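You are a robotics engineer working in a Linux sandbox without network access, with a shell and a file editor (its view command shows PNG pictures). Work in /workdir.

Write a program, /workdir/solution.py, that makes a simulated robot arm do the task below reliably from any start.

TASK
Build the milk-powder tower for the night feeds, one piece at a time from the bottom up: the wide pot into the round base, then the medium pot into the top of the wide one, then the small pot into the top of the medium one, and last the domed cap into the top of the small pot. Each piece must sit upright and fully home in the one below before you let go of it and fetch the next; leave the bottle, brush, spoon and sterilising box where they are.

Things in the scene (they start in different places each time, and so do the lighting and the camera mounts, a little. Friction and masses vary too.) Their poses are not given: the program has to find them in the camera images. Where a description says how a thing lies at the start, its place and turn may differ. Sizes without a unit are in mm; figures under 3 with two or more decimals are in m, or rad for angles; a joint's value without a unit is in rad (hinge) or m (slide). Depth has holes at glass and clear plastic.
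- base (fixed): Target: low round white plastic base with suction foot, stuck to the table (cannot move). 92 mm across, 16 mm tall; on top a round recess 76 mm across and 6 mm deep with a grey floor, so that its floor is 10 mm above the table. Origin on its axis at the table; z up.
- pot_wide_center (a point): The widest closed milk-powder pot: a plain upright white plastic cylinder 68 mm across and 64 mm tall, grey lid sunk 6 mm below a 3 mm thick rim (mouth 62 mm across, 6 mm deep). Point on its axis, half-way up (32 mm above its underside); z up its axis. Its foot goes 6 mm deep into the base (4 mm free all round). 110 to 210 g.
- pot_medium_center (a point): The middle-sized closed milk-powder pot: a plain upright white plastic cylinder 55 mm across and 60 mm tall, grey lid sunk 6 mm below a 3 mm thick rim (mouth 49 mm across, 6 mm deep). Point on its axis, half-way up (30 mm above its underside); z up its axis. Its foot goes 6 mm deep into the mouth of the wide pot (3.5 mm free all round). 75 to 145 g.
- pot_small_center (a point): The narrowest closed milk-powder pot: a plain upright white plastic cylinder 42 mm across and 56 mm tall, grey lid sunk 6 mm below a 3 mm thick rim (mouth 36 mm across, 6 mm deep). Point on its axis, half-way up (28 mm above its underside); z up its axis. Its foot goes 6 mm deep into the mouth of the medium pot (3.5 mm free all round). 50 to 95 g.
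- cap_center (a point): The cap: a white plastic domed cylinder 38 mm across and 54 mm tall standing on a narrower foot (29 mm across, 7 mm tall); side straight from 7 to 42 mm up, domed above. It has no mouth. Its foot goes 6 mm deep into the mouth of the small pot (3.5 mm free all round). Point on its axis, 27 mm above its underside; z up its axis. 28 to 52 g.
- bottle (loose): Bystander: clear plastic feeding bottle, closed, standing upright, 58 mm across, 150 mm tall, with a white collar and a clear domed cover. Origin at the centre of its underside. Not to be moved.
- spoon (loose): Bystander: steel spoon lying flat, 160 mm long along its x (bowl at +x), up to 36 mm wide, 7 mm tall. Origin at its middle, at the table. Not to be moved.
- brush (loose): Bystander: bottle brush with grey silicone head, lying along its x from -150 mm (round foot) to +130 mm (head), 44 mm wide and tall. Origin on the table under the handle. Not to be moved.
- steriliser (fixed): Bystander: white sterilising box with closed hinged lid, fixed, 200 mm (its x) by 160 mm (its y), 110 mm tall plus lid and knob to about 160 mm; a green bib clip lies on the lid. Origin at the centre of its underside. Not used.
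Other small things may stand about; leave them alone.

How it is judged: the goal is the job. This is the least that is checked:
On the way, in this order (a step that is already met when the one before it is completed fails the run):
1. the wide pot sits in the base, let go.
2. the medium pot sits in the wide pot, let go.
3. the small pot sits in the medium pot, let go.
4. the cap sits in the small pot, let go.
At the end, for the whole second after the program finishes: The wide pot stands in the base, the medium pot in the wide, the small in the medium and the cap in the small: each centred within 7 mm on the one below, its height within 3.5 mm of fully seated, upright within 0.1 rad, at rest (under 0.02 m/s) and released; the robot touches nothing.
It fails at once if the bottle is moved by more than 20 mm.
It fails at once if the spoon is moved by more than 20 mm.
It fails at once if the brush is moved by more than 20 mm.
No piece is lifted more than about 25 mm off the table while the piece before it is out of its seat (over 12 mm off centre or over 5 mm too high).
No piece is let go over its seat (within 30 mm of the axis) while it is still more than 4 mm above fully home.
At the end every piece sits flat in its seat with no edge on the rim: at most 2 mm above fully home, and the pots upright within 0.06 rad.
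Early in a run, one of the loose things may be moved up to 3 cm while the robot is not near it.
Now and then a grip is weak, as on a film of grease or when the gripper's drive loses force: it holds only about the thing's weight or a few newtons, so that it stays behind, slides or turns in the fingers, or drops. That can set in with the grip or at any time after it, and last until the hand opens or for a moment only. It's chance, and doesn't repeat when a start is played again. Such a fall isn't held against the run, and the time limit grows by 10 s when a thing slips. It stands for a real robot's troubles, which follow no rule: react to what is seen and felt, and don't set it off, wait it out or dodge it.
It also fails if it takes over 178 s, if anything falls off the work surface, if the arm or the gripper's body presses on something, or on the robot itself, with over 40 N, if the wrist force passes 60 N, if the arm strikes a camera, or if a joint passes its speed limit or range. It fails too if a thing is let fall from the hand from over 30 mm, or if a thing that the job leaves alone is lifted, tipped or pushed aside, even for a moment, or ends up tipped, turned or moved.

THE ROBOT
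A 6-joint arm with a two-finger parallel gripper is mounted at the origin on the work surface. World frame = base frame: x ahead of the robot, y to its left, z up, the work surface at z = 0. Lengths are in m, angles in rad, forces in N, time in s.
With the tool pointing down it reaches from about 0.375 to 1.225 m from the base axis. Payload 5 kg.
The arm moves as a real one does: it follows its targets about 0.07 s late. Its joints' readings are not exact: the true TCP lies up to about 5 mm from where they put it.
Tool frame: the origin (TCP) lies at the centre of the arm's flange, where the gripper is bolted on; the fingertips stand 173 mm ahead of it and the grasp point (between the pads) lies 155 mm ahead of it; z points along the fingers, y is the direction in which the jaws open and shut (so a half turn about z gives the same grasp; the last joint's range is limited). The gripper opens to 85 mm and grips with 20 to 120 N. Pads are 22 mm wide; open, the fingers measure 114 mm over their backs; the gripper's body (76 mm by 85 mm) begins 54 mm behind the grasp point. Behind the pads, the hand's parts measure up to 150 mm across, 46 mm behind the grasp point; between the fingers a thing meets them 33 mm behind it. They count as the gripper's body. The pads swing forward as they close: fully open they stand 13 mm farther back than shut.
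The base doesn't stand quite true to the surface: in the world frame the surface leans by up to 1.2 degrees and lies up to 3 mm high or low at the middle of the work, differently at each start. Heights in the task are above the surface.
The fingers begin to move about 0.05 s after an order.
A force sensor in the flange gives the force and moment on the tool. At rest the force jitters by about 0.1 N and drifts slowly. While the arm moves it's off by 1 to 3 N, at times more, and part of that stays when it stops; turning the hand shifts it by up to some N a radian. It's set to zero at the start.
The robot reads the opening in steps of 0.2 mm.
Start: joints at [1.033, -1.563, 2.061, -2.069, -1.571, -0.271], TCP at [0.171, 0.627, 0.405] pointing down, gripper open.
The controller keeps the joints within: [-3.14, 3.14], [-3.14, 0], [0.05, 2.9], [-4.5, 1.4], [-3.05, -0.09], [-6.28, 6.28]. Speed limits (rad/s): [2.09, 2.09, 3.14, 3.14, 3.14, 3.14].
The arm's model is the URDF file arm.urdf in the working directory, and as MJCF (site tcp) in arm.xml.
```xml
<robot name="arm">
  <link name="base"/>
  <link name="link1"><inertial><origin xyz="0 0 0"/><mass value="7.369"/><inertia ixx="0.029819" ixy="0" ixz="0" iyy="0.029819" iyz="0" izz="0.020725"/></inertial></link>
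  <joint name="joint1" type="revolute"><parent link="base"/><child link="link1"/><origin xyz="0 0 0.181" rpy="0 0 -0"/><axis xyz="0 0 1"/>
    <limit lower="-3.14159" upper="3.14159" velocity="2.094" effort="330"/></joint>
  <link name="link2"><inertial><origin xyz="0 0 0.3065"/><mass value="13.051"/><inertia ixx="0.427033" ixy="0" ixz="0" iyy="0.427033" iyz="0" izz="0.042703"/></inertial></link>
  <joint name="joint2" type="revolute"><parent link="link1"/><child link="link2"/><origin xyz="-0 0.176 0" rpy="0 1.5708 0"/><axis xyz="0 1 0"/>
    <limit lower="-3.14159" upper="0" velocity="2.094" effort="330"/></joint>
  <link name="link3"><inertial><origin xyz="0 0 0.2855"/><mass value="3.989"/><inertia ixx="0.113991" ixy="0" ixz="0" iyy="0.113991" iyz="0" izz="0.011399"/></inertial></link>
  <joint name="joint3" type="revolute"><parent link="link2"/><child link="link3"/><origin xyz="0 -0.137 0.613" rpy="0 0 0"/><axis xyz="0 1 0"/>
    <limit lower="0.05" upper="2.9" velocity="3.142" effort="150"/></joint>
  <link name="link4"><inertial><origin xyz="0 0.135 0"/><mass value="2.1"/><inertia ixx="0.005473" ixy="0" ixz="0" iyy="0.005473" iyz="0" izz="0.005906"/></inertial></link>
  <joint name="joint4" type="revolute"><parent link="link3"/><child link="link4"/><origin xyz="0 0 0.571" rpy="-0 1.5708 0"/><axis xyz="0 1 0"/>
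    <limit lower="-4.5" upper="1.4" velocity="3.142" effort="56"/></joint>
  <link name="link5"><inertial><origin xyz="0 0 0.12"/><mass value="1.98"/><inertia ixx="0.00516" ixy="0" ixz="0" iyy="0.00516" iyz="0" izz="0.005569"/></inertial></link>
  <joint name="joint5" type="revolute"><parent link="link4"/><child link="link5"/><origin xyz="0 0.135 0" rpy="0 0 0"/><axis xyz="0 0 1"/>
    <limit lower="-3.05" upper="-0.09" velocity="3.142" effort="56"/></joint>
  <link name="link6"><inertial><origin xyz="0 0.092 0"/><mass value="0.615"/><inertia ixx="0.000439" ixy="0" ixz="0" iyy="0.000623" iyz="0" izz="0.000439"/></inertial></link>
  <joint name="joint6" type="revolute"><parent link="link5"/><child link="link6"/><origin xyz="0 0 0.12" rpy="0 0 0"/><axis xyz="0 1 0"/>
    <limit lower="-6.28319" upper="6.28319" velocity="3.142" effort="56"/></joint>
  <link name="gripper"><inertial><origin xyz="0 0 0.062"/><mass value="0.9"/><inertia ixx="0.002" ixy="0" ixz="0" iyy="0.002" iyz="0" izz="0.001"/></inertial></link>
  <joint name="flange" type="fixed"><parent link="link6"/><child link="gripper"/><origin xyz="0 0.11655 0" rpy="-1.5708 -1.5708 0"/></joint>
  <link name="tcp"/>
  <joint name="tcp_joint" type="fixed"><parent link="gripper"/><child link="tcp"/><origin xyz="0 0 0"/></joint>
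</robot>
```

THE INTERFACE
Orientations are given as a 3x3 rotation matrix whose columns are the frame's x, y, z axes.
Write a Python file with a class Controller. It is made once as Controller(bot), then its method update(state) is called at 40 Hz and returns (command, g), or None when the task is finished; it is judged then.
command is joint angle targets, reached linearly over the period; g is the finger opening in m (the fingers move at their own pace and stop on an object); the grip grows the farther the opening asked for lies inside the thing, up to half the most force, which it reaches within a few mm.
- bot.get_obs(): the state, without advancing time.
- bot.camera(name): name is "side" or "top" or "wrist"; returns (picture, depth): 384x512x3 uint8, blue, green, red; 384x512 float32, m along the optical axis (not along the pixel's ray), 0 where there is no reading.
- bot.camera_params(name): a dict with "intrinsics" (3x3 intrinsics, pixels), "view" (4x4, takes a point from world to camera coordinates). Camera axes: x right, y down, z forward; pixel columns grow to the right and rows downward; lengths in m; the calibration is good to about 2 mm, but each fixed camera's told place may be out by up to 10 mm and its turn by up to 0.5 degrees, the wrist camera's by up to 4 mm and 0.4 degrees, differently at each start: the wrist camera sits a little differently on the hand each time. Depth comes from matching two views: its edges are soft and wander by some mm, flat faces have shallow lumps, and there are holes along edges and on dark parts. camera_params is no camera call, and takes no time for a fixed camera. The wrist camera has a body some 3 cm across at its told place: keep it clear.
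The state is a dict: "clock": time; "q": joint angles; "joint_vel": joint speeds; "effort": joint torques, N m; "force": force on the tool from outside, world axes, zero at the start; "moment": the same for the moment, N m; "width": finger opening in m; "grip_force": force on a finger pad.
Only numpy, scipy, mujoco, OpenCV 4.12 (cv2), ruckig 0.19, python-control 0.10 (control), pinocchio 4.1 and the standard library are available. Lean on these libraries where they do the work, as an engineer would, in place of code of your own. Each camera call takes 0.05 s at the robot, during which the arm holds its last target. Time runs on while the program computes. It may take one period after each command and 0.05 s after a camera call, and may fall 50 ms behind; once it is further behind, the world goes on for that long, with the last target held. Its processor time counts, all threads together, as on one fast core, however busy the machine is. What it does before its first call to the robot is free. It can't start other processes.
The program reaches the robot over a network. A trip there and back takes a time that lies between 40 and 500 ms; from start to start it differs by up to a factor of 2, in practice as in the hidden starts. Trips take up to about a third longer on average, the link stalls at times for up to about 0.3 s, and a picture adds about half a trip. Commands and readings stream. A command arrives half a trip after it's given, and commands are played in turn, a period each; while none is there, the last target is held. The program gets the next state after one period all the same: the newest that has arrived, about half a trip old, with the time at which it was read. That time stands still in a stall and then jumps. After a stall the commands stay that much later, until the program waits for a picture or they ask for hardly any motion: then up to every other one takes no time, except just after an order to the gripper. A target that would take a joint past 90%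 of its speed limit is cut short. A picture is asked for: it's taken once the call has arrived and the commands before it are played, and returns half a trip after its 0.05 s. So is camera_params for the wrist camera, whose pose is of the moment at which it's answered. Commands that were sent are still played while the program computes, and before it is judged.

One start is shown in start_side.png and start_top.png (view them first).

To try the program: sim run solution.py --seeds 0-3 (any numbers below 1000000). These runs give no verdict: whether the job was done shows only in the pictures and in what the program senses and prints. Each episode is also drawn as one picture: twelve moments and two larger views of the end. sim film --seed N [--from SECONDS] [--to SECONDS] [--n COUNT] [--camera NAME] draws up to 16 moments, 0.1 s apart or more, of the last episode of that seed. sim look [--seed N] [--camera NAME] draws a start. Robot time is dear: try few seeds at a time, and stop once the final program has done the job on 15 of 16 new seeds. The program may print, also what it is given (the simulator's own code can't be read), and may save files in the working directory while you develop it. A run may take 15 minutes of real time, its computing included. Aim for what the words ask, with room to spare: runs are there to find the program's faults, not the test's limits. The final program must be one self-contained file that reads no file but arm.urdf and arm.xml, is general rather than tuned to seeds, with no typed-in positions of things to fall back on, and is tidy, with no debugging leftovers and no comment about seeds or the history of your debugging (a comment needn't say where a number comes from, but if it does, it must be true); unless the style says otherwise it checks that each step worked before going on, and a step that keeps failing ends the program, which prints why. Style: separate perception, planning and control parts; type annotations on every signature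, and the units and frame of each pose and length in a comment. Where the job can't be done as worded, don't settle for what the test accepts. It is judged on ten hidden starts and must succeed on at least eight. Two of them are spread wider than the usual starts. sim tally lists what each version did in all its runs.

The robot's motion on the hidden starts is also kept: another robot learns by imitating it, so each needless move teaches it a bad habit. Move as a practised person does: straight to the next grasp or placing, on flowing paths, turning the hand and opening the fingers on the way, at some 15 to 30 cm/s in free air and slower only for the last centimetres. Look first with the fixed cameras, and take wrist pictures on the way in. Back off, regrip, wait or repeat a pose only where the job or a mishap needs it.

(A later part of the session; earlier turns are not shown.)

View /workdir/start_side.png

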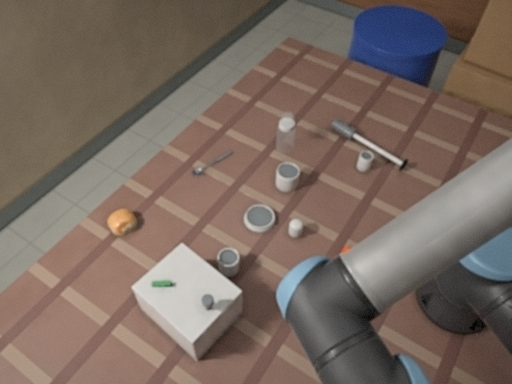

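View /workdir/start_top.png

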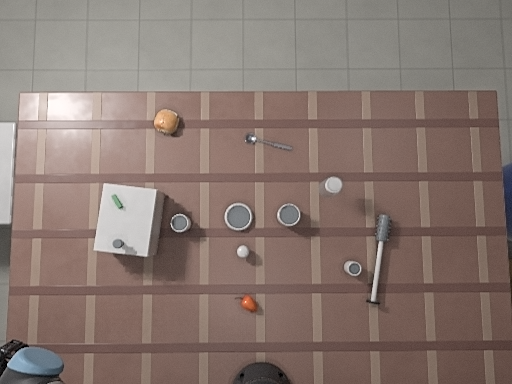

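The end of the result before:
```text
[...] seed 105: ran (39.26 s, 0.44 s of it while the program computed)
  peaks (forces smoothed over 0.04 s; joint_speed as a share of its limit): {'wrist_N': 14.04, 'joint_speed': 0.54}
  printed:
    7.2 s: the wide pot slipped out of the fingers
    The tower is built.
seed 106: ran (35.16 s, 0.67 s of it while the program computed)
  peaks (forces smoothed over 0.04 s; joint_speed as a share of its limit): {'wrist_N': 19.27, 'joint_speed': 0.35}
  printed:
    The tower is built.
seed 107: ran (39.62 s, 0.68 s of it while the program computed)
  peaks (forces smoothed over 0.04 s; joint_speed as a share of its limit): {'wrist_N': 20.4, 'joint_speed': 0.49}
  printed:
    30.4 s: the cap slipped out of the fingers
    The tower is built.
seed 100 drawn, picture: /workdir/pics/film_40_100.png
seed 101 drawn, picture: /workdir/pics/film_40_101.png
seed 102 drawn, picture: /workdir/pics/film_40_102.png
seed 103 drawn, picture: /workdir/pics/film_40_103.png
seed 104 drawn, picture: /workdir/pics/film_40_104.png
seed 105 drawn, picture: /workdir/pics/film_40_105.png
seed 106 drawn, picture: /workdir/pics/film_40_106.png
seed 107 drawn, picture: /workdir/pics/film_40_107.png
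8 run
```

```bash
cd /workdir; sim run solution.py --seeds 108-115; cat > mont.py <<'E'
import cv2,glob,sys,numpy as np
def cell(s):
    im=cv2.imread(glob.glob(f'pics/film_*_{s}.png')[0]);a,b=im[:225,:300],im[450:675,900:1200]
    z=lambda x:cv2.resize(x[30:225,20:250],None,fx=1.5,fy=1.5)
    w=cv2.resize(im[675:1125,100:450],(230,292));o=np.hstack([z(a),z(b),w]);cv2.putText(o,str(s),(5,20),0,.7,(0,255,255),2);return o
for n,r in (('a',range(100,108)),('b',range(108,116))):
    c=[cell(s) for s in r];cv2.imwrite(f'pics/{n}.png',np.vstack([np.hstack(c[i:i+2]) for i in range(0,8,2)]))
E
python mont.py
```

View /workdir/pics/a.png

View /workdir/pics/b.png

```text
seed 108: ran (39.3 s, 1.04 s of it while the program computed)
  peaks (forces smoothed over 0.04 s; joint_speed as a share of its limit): {'wrist_N': 12.19, 'joint_speed': 0.29}
  printed:
    The tower is built.
seed 109: ran (38.78 s, 0.89 s of it while the program computed)
  peaks (forces smoothed over 0.04 s; joint_speed as a share of its limit): {'wrist_N': 16.35, 'joint_speed': 0.36}
  printed:
    The tower is built.
seed 110: ran (35.81 s, 0.74 s of it while the program computed)
  peaks (forces smoothed over 0.04 s; joint_speed as a share of its limit): {'wrist_N': 11.99, 'joint_speed': 0.34}
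  printed:
    The tower is built.
seed 111: ran (39.35 s, 0.43 s of it while the program computed)
  peaks (forces smoothed over 0.04 s; joint_speed as a share of its limit): {'wrist_N': 16.27, 'joint_speed': 0.34}
  printed:
    The tower is built.
seed 112: ran (38.35 s, 0.4 s of it while the program computed)
  peaks (forces smoothed over 0.04 s; joint_speed as a share of its limit): {'wrist_N': 16.85, 'joint_speed': 0.38}
  printed:
    The tower is built.
seed 113: ran (34.96 s, 0.61 s of it while the program computed)
  peaks (forces smoothed over 0.04 s; joint_speed as a share of its limit): {'wrist_N': 17.57, 'joint_speed': 0.51}
  printed:
    The tower is built.
seed 114: ran (40.12 s, 0.97 s of it while the program computed)
  peaks (forces smoothed over 0.04 s; joint_speed as a share of its limit): {'wrist_N': 12.77, 'joint_speed': 0.31}
  printed:
    29.9 s: the cap slipped out of the fingers
    The tower is built.
seed 115: ran (37.42 s, 0.53 s of it while the program computed)
  peaks (forces smoothed over 0.04 s; joint_speed as a share of its limit): {'wrist_N': 15.36, 'joint_speed': 0.28}
  printed:
    The tower is built.
seed 108 drawn, picture: /workdir/pics/film_48_108.png
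seed 109 drawn, picture: /workdir/pics/film_48_109.png
seed 110 drawn, picture: /workdir/pics/film_48_110.png
seed 111 drawn, picture: /workdir/pics/film_48_111.png
seed 112 drawn, picture: /workdir/pics/film_48_112.png
seed 113 drawn, picture: /workdir/pics/film_48_113.png
seed 114 drawn, picture: /workdir/pics/film_48_114.png
seed 115 drawn, picture: /workdir/pics/film_48_115.png
8 run
```

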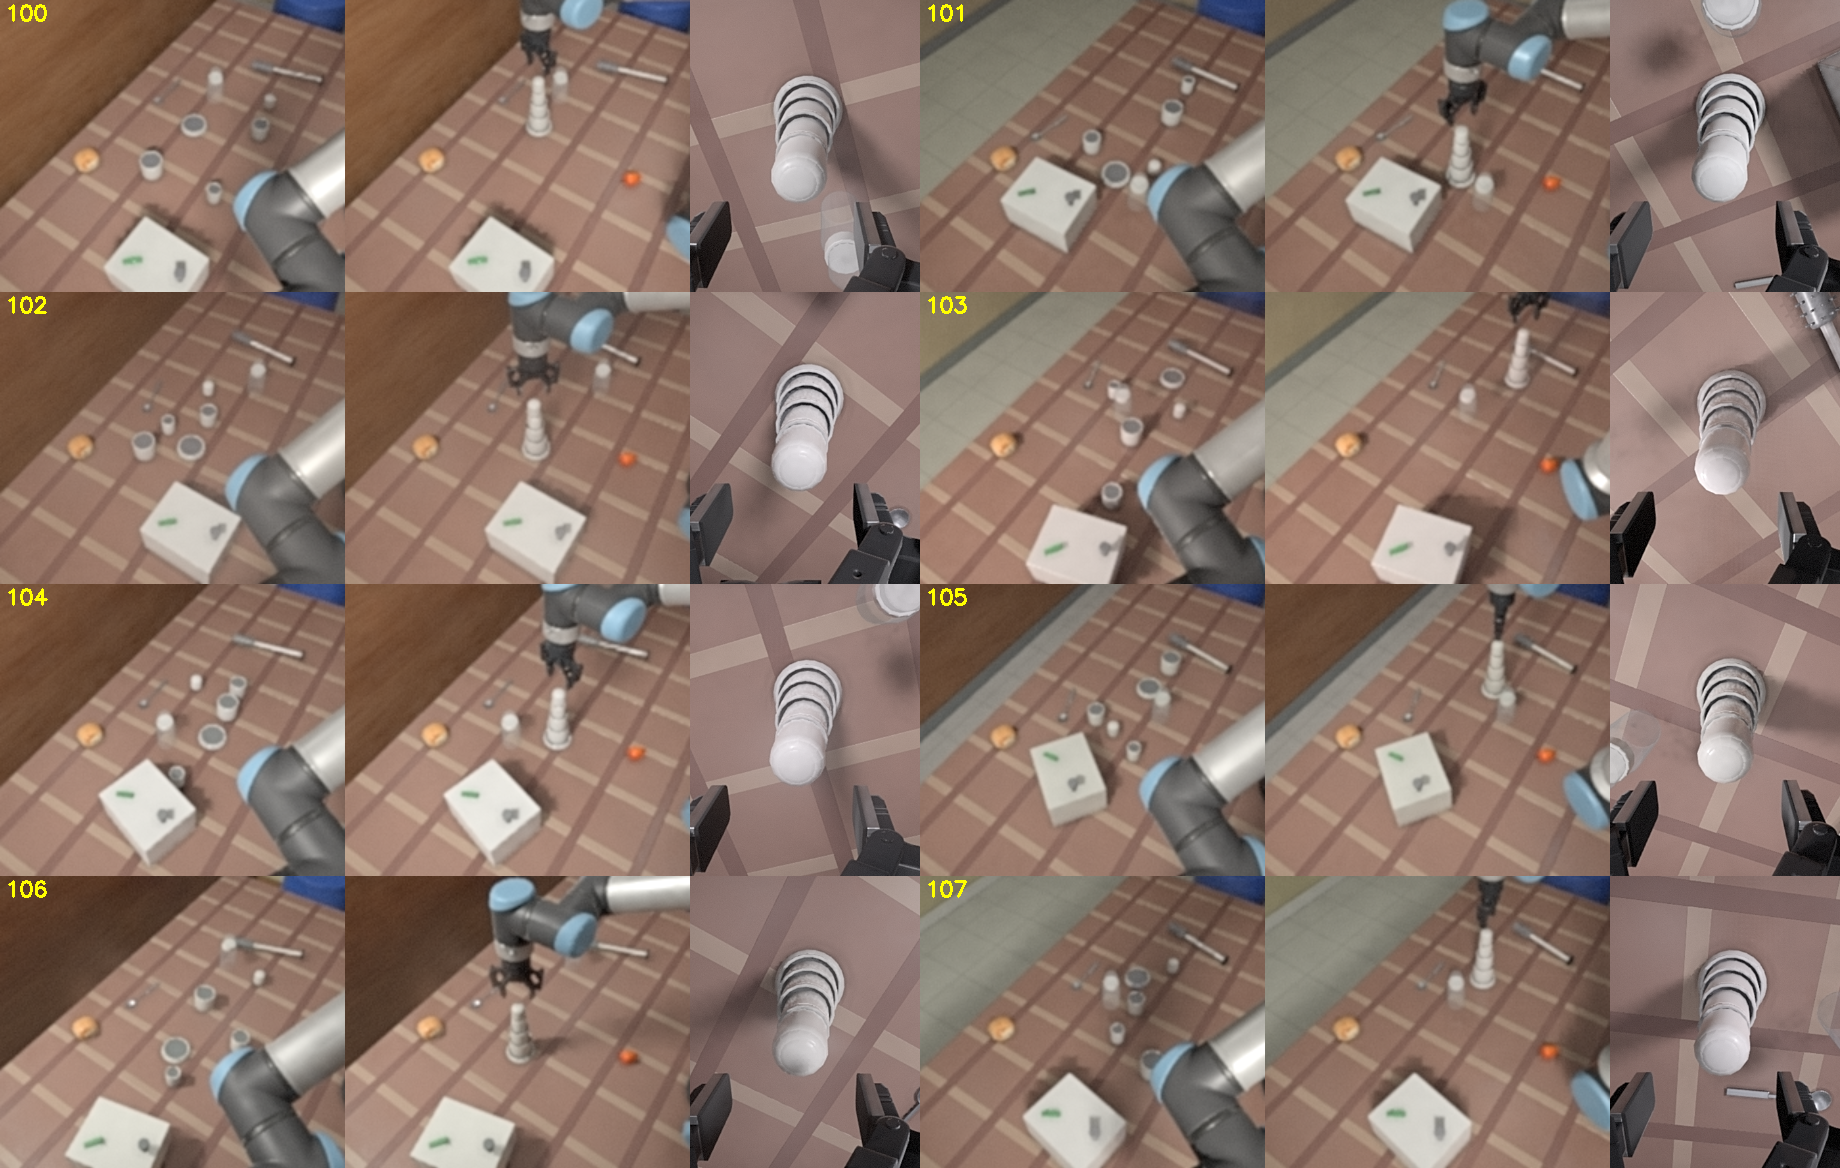

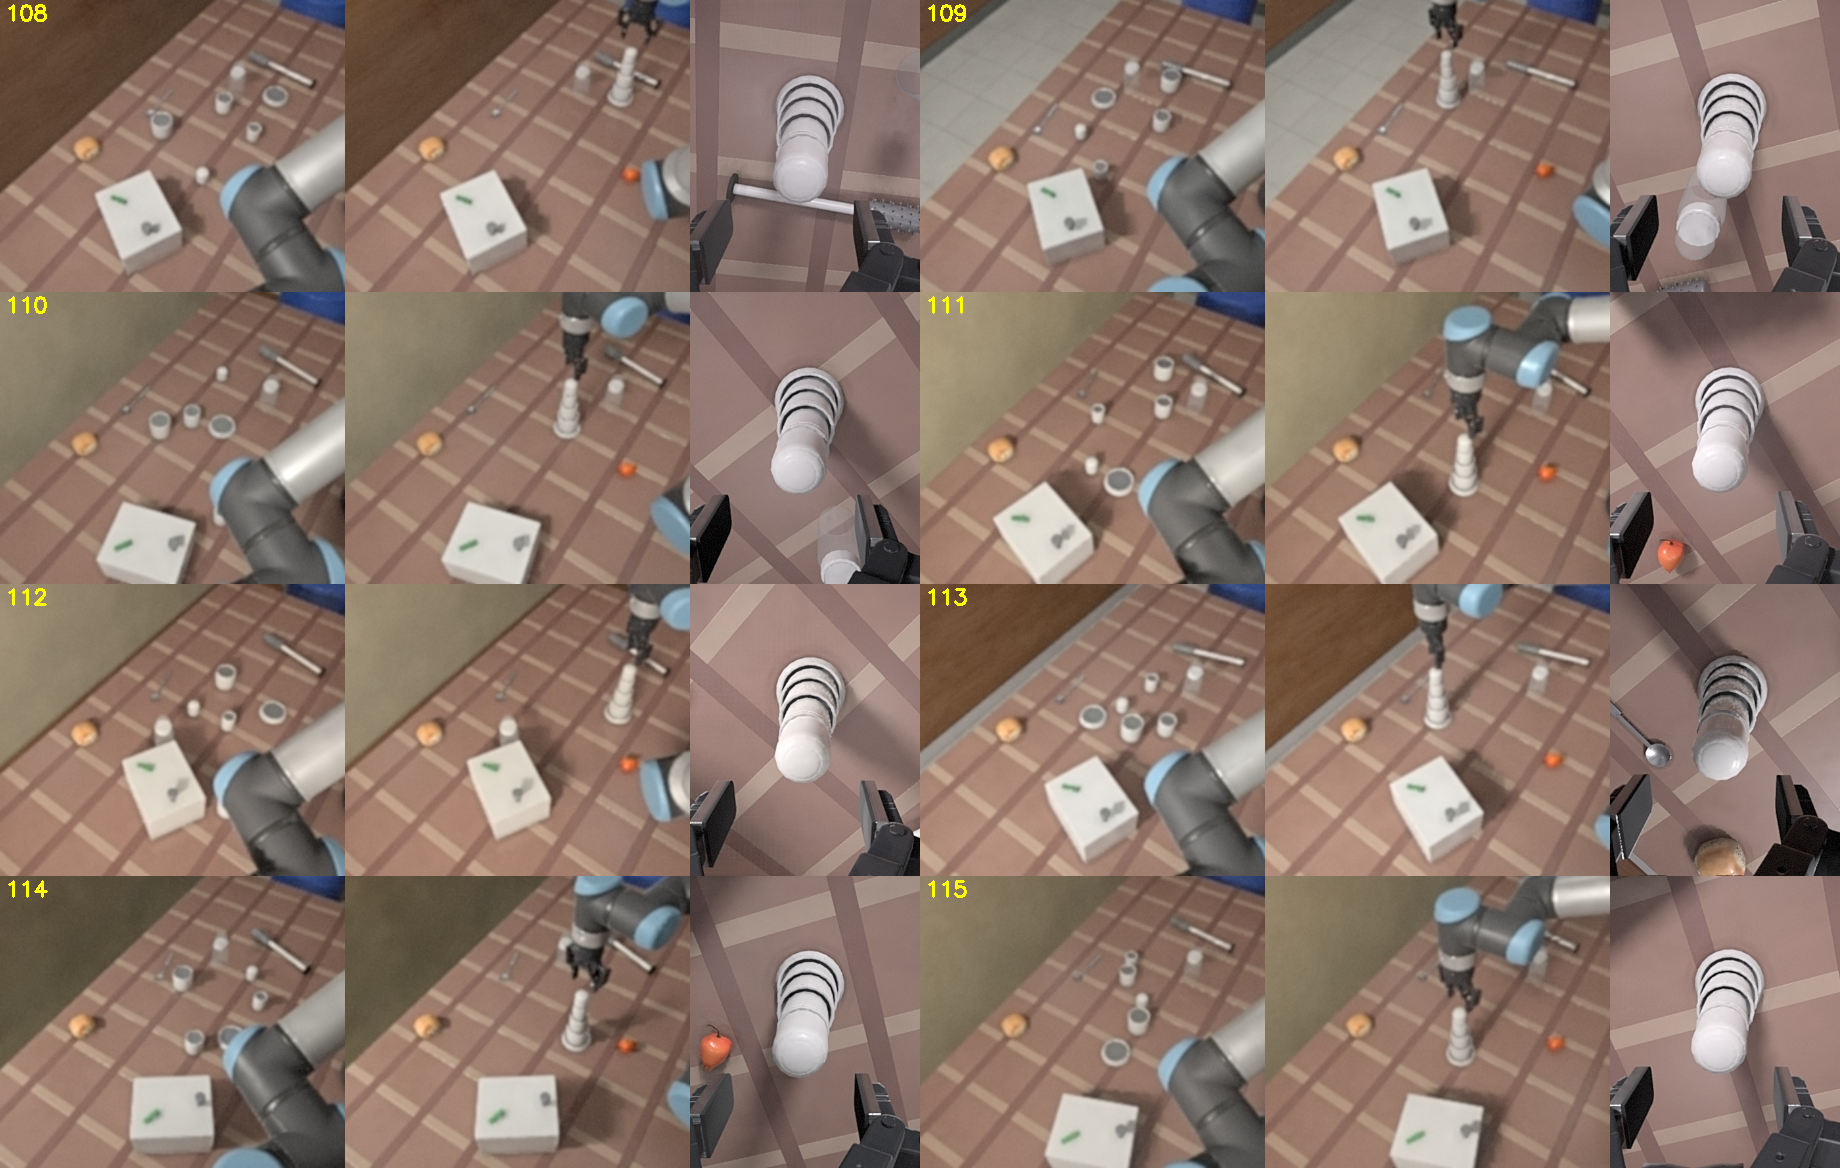

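```bash
cd /workdir; sim film --seed 105 --from 6 --to 9.5 --n 8;  sim film --seed 107 --from 29.2 --to 32.7 --n 8; sim film --seed 114 --from 28.7 --to 32.2 --n 8; python - <<'E'
import cv2,glob,numpy as np
ims=[cv2.imread(sorted(glob.glob(f'pics/part_*_{s}.png'))[-1]) for s in (105,107,114)]+[cv2.imread('pics/film_40_106.png')[225:]]
w=1300;cv2.imwrite('pics/a.png',np.vstack([cv2.resize(i,(w,i.shape[0]*w//i.shape[1])) for i in ims]))
E
sim tally; grep -n -i -E "seed|debug|open\(|pickle" solution.py; python - <<'E'
import ast
t=ast.parse(open('/workdir/solution.py').read())
print([f.name for f in ast.walk(t) if isinstance(f,ast.FunctionDef) and (f.returns is None or any(a.annotation is None and a.arg!='self' for a in f.args.args))])
E
```

View /workdir/pics/a.png

```text
picture: /workdir/pics/part_1_105.png
picture: /workdir/pics/part_2_107.png
picture: /workdir/pics/part_3_114.png
version 1, probe.py: 8 runs, on seeds 0-7; peak wrist force 0 N, highest fall 0 mm, largest shift of a thing to be left alone 0 mm
version 2, probe.py: 2 runs, on seeds 6-7; peak wrist force 57 N, highest fall 0 mm, largest shift of a thing to be left alone 0 mm
version 3, dev.py: 2 runs, on seeds 0-1; peak wrist force 16 N, highest fall 0 mm, largest shift of a thing to be left alone 0 mm
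version 4, dev.py: 8 runs, on seeds 2-9; peak wrist force 26 N, highest fall 0 mm, largest shift of a thing to be left alone 0 mm
version 5, devA.py: 3 runs, on seeds 3-5; peak wrist force 29 N, highest fall 139 mm, largest shift of a thing to be left alone 242 mm
version 6, devA.py: 3 runs, on seeds 3-5; peak wrist force 21 N, highest fall 139 mm, largest shift of a thing to be left alone 0 mm
version 7, devB.py: 2 runs, on seeds 10-11; peak wrist force 54 N, highest fall 0 mm, largest shift of a thing to be left alone 0 mm
version 8, devC.py: 1 runs, on seeds 12; peak wrist force 25 N, highest fall 0 mm, largest shift of a thing to be left alone 0 mm
version 9, devA.py: 2 runs, on seeds 13-14; peak wrist force 49 N, highest fall 34 mm, largest shift of a thing to be left alone 0 mm
version 10, devA.py: 1 runs, on seeds 13; peak wrist force 24 N, highest fall 41 mm, largest shift of a thing to be left alone 0 mm
version 11, solution.py as it stands: 16 runs, on seeds 100-115; peak wrist force 20 N, highest fall 0 mm, largest shift of a thing to be left alone 0 mm
[]
```

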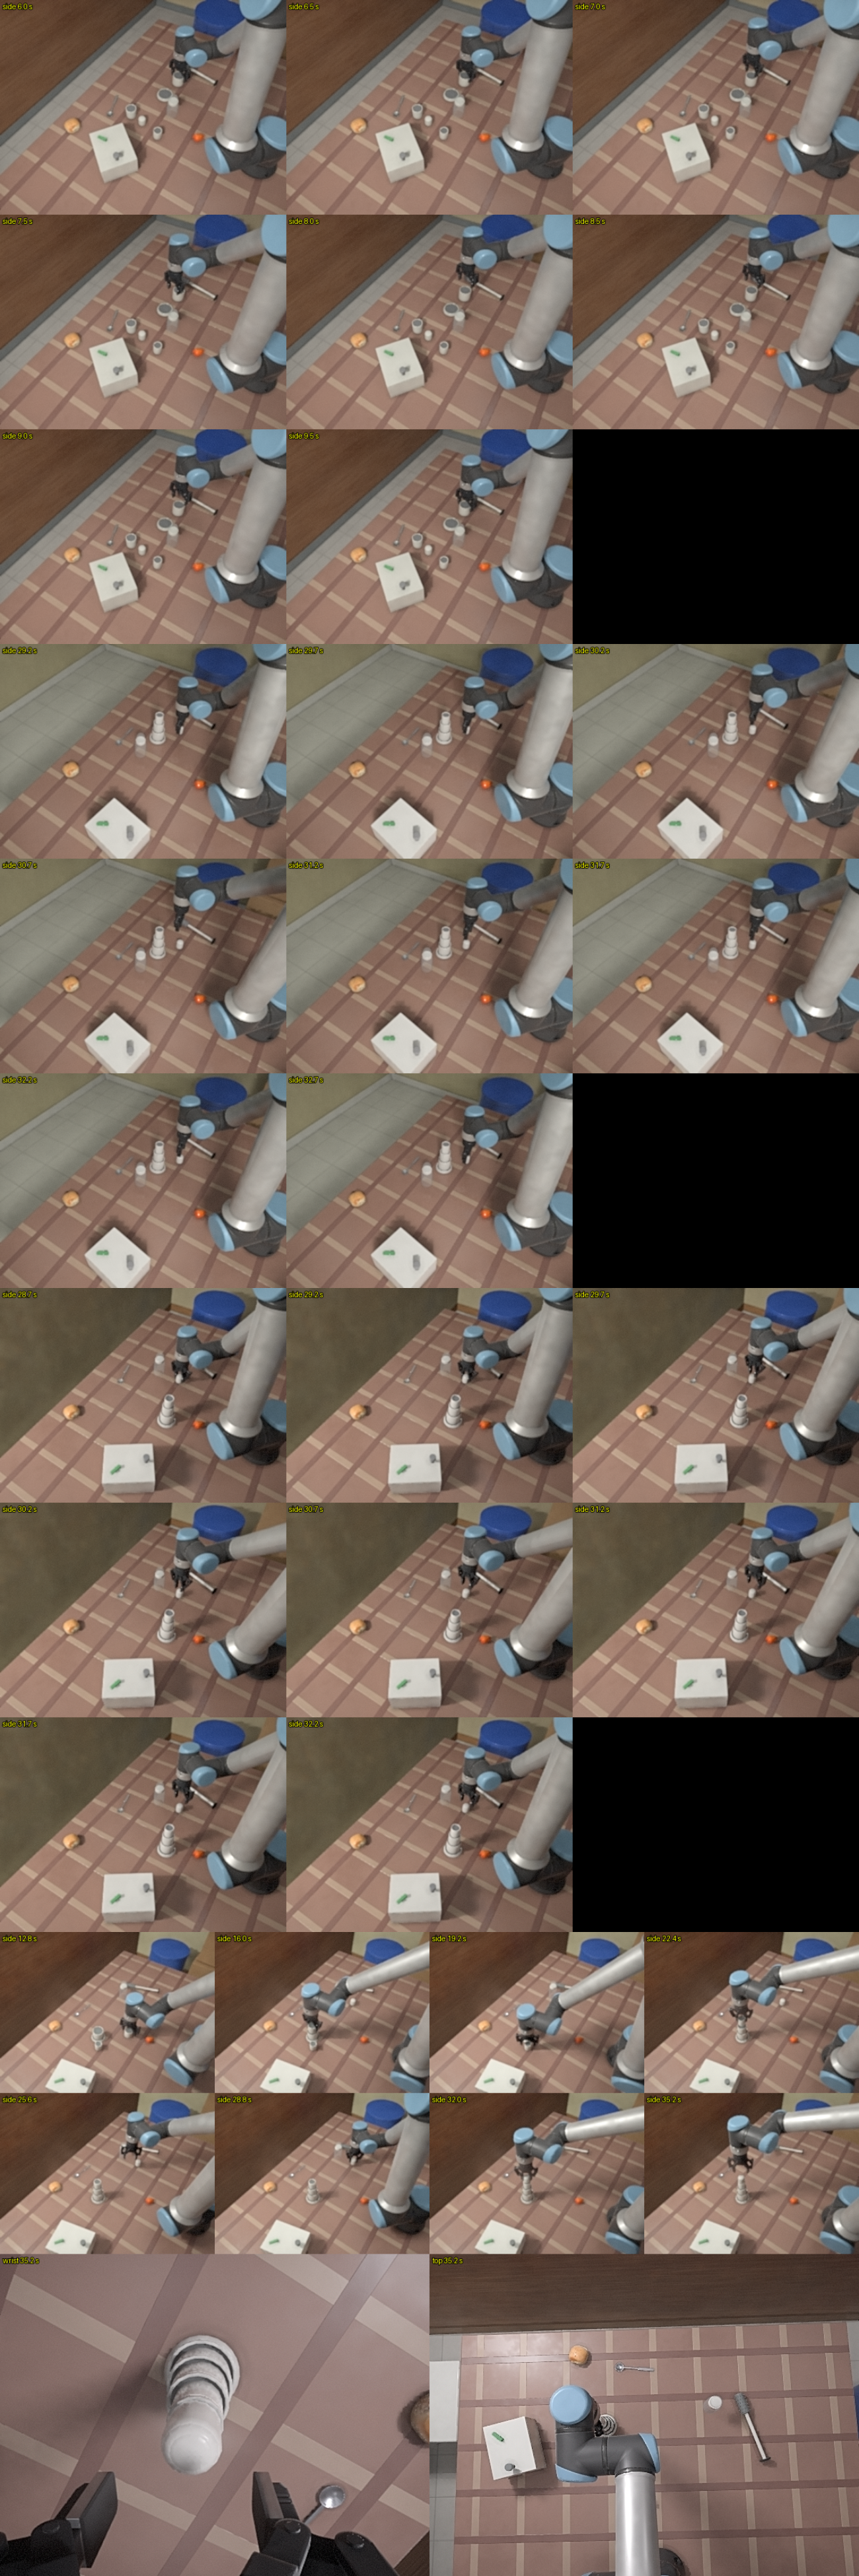

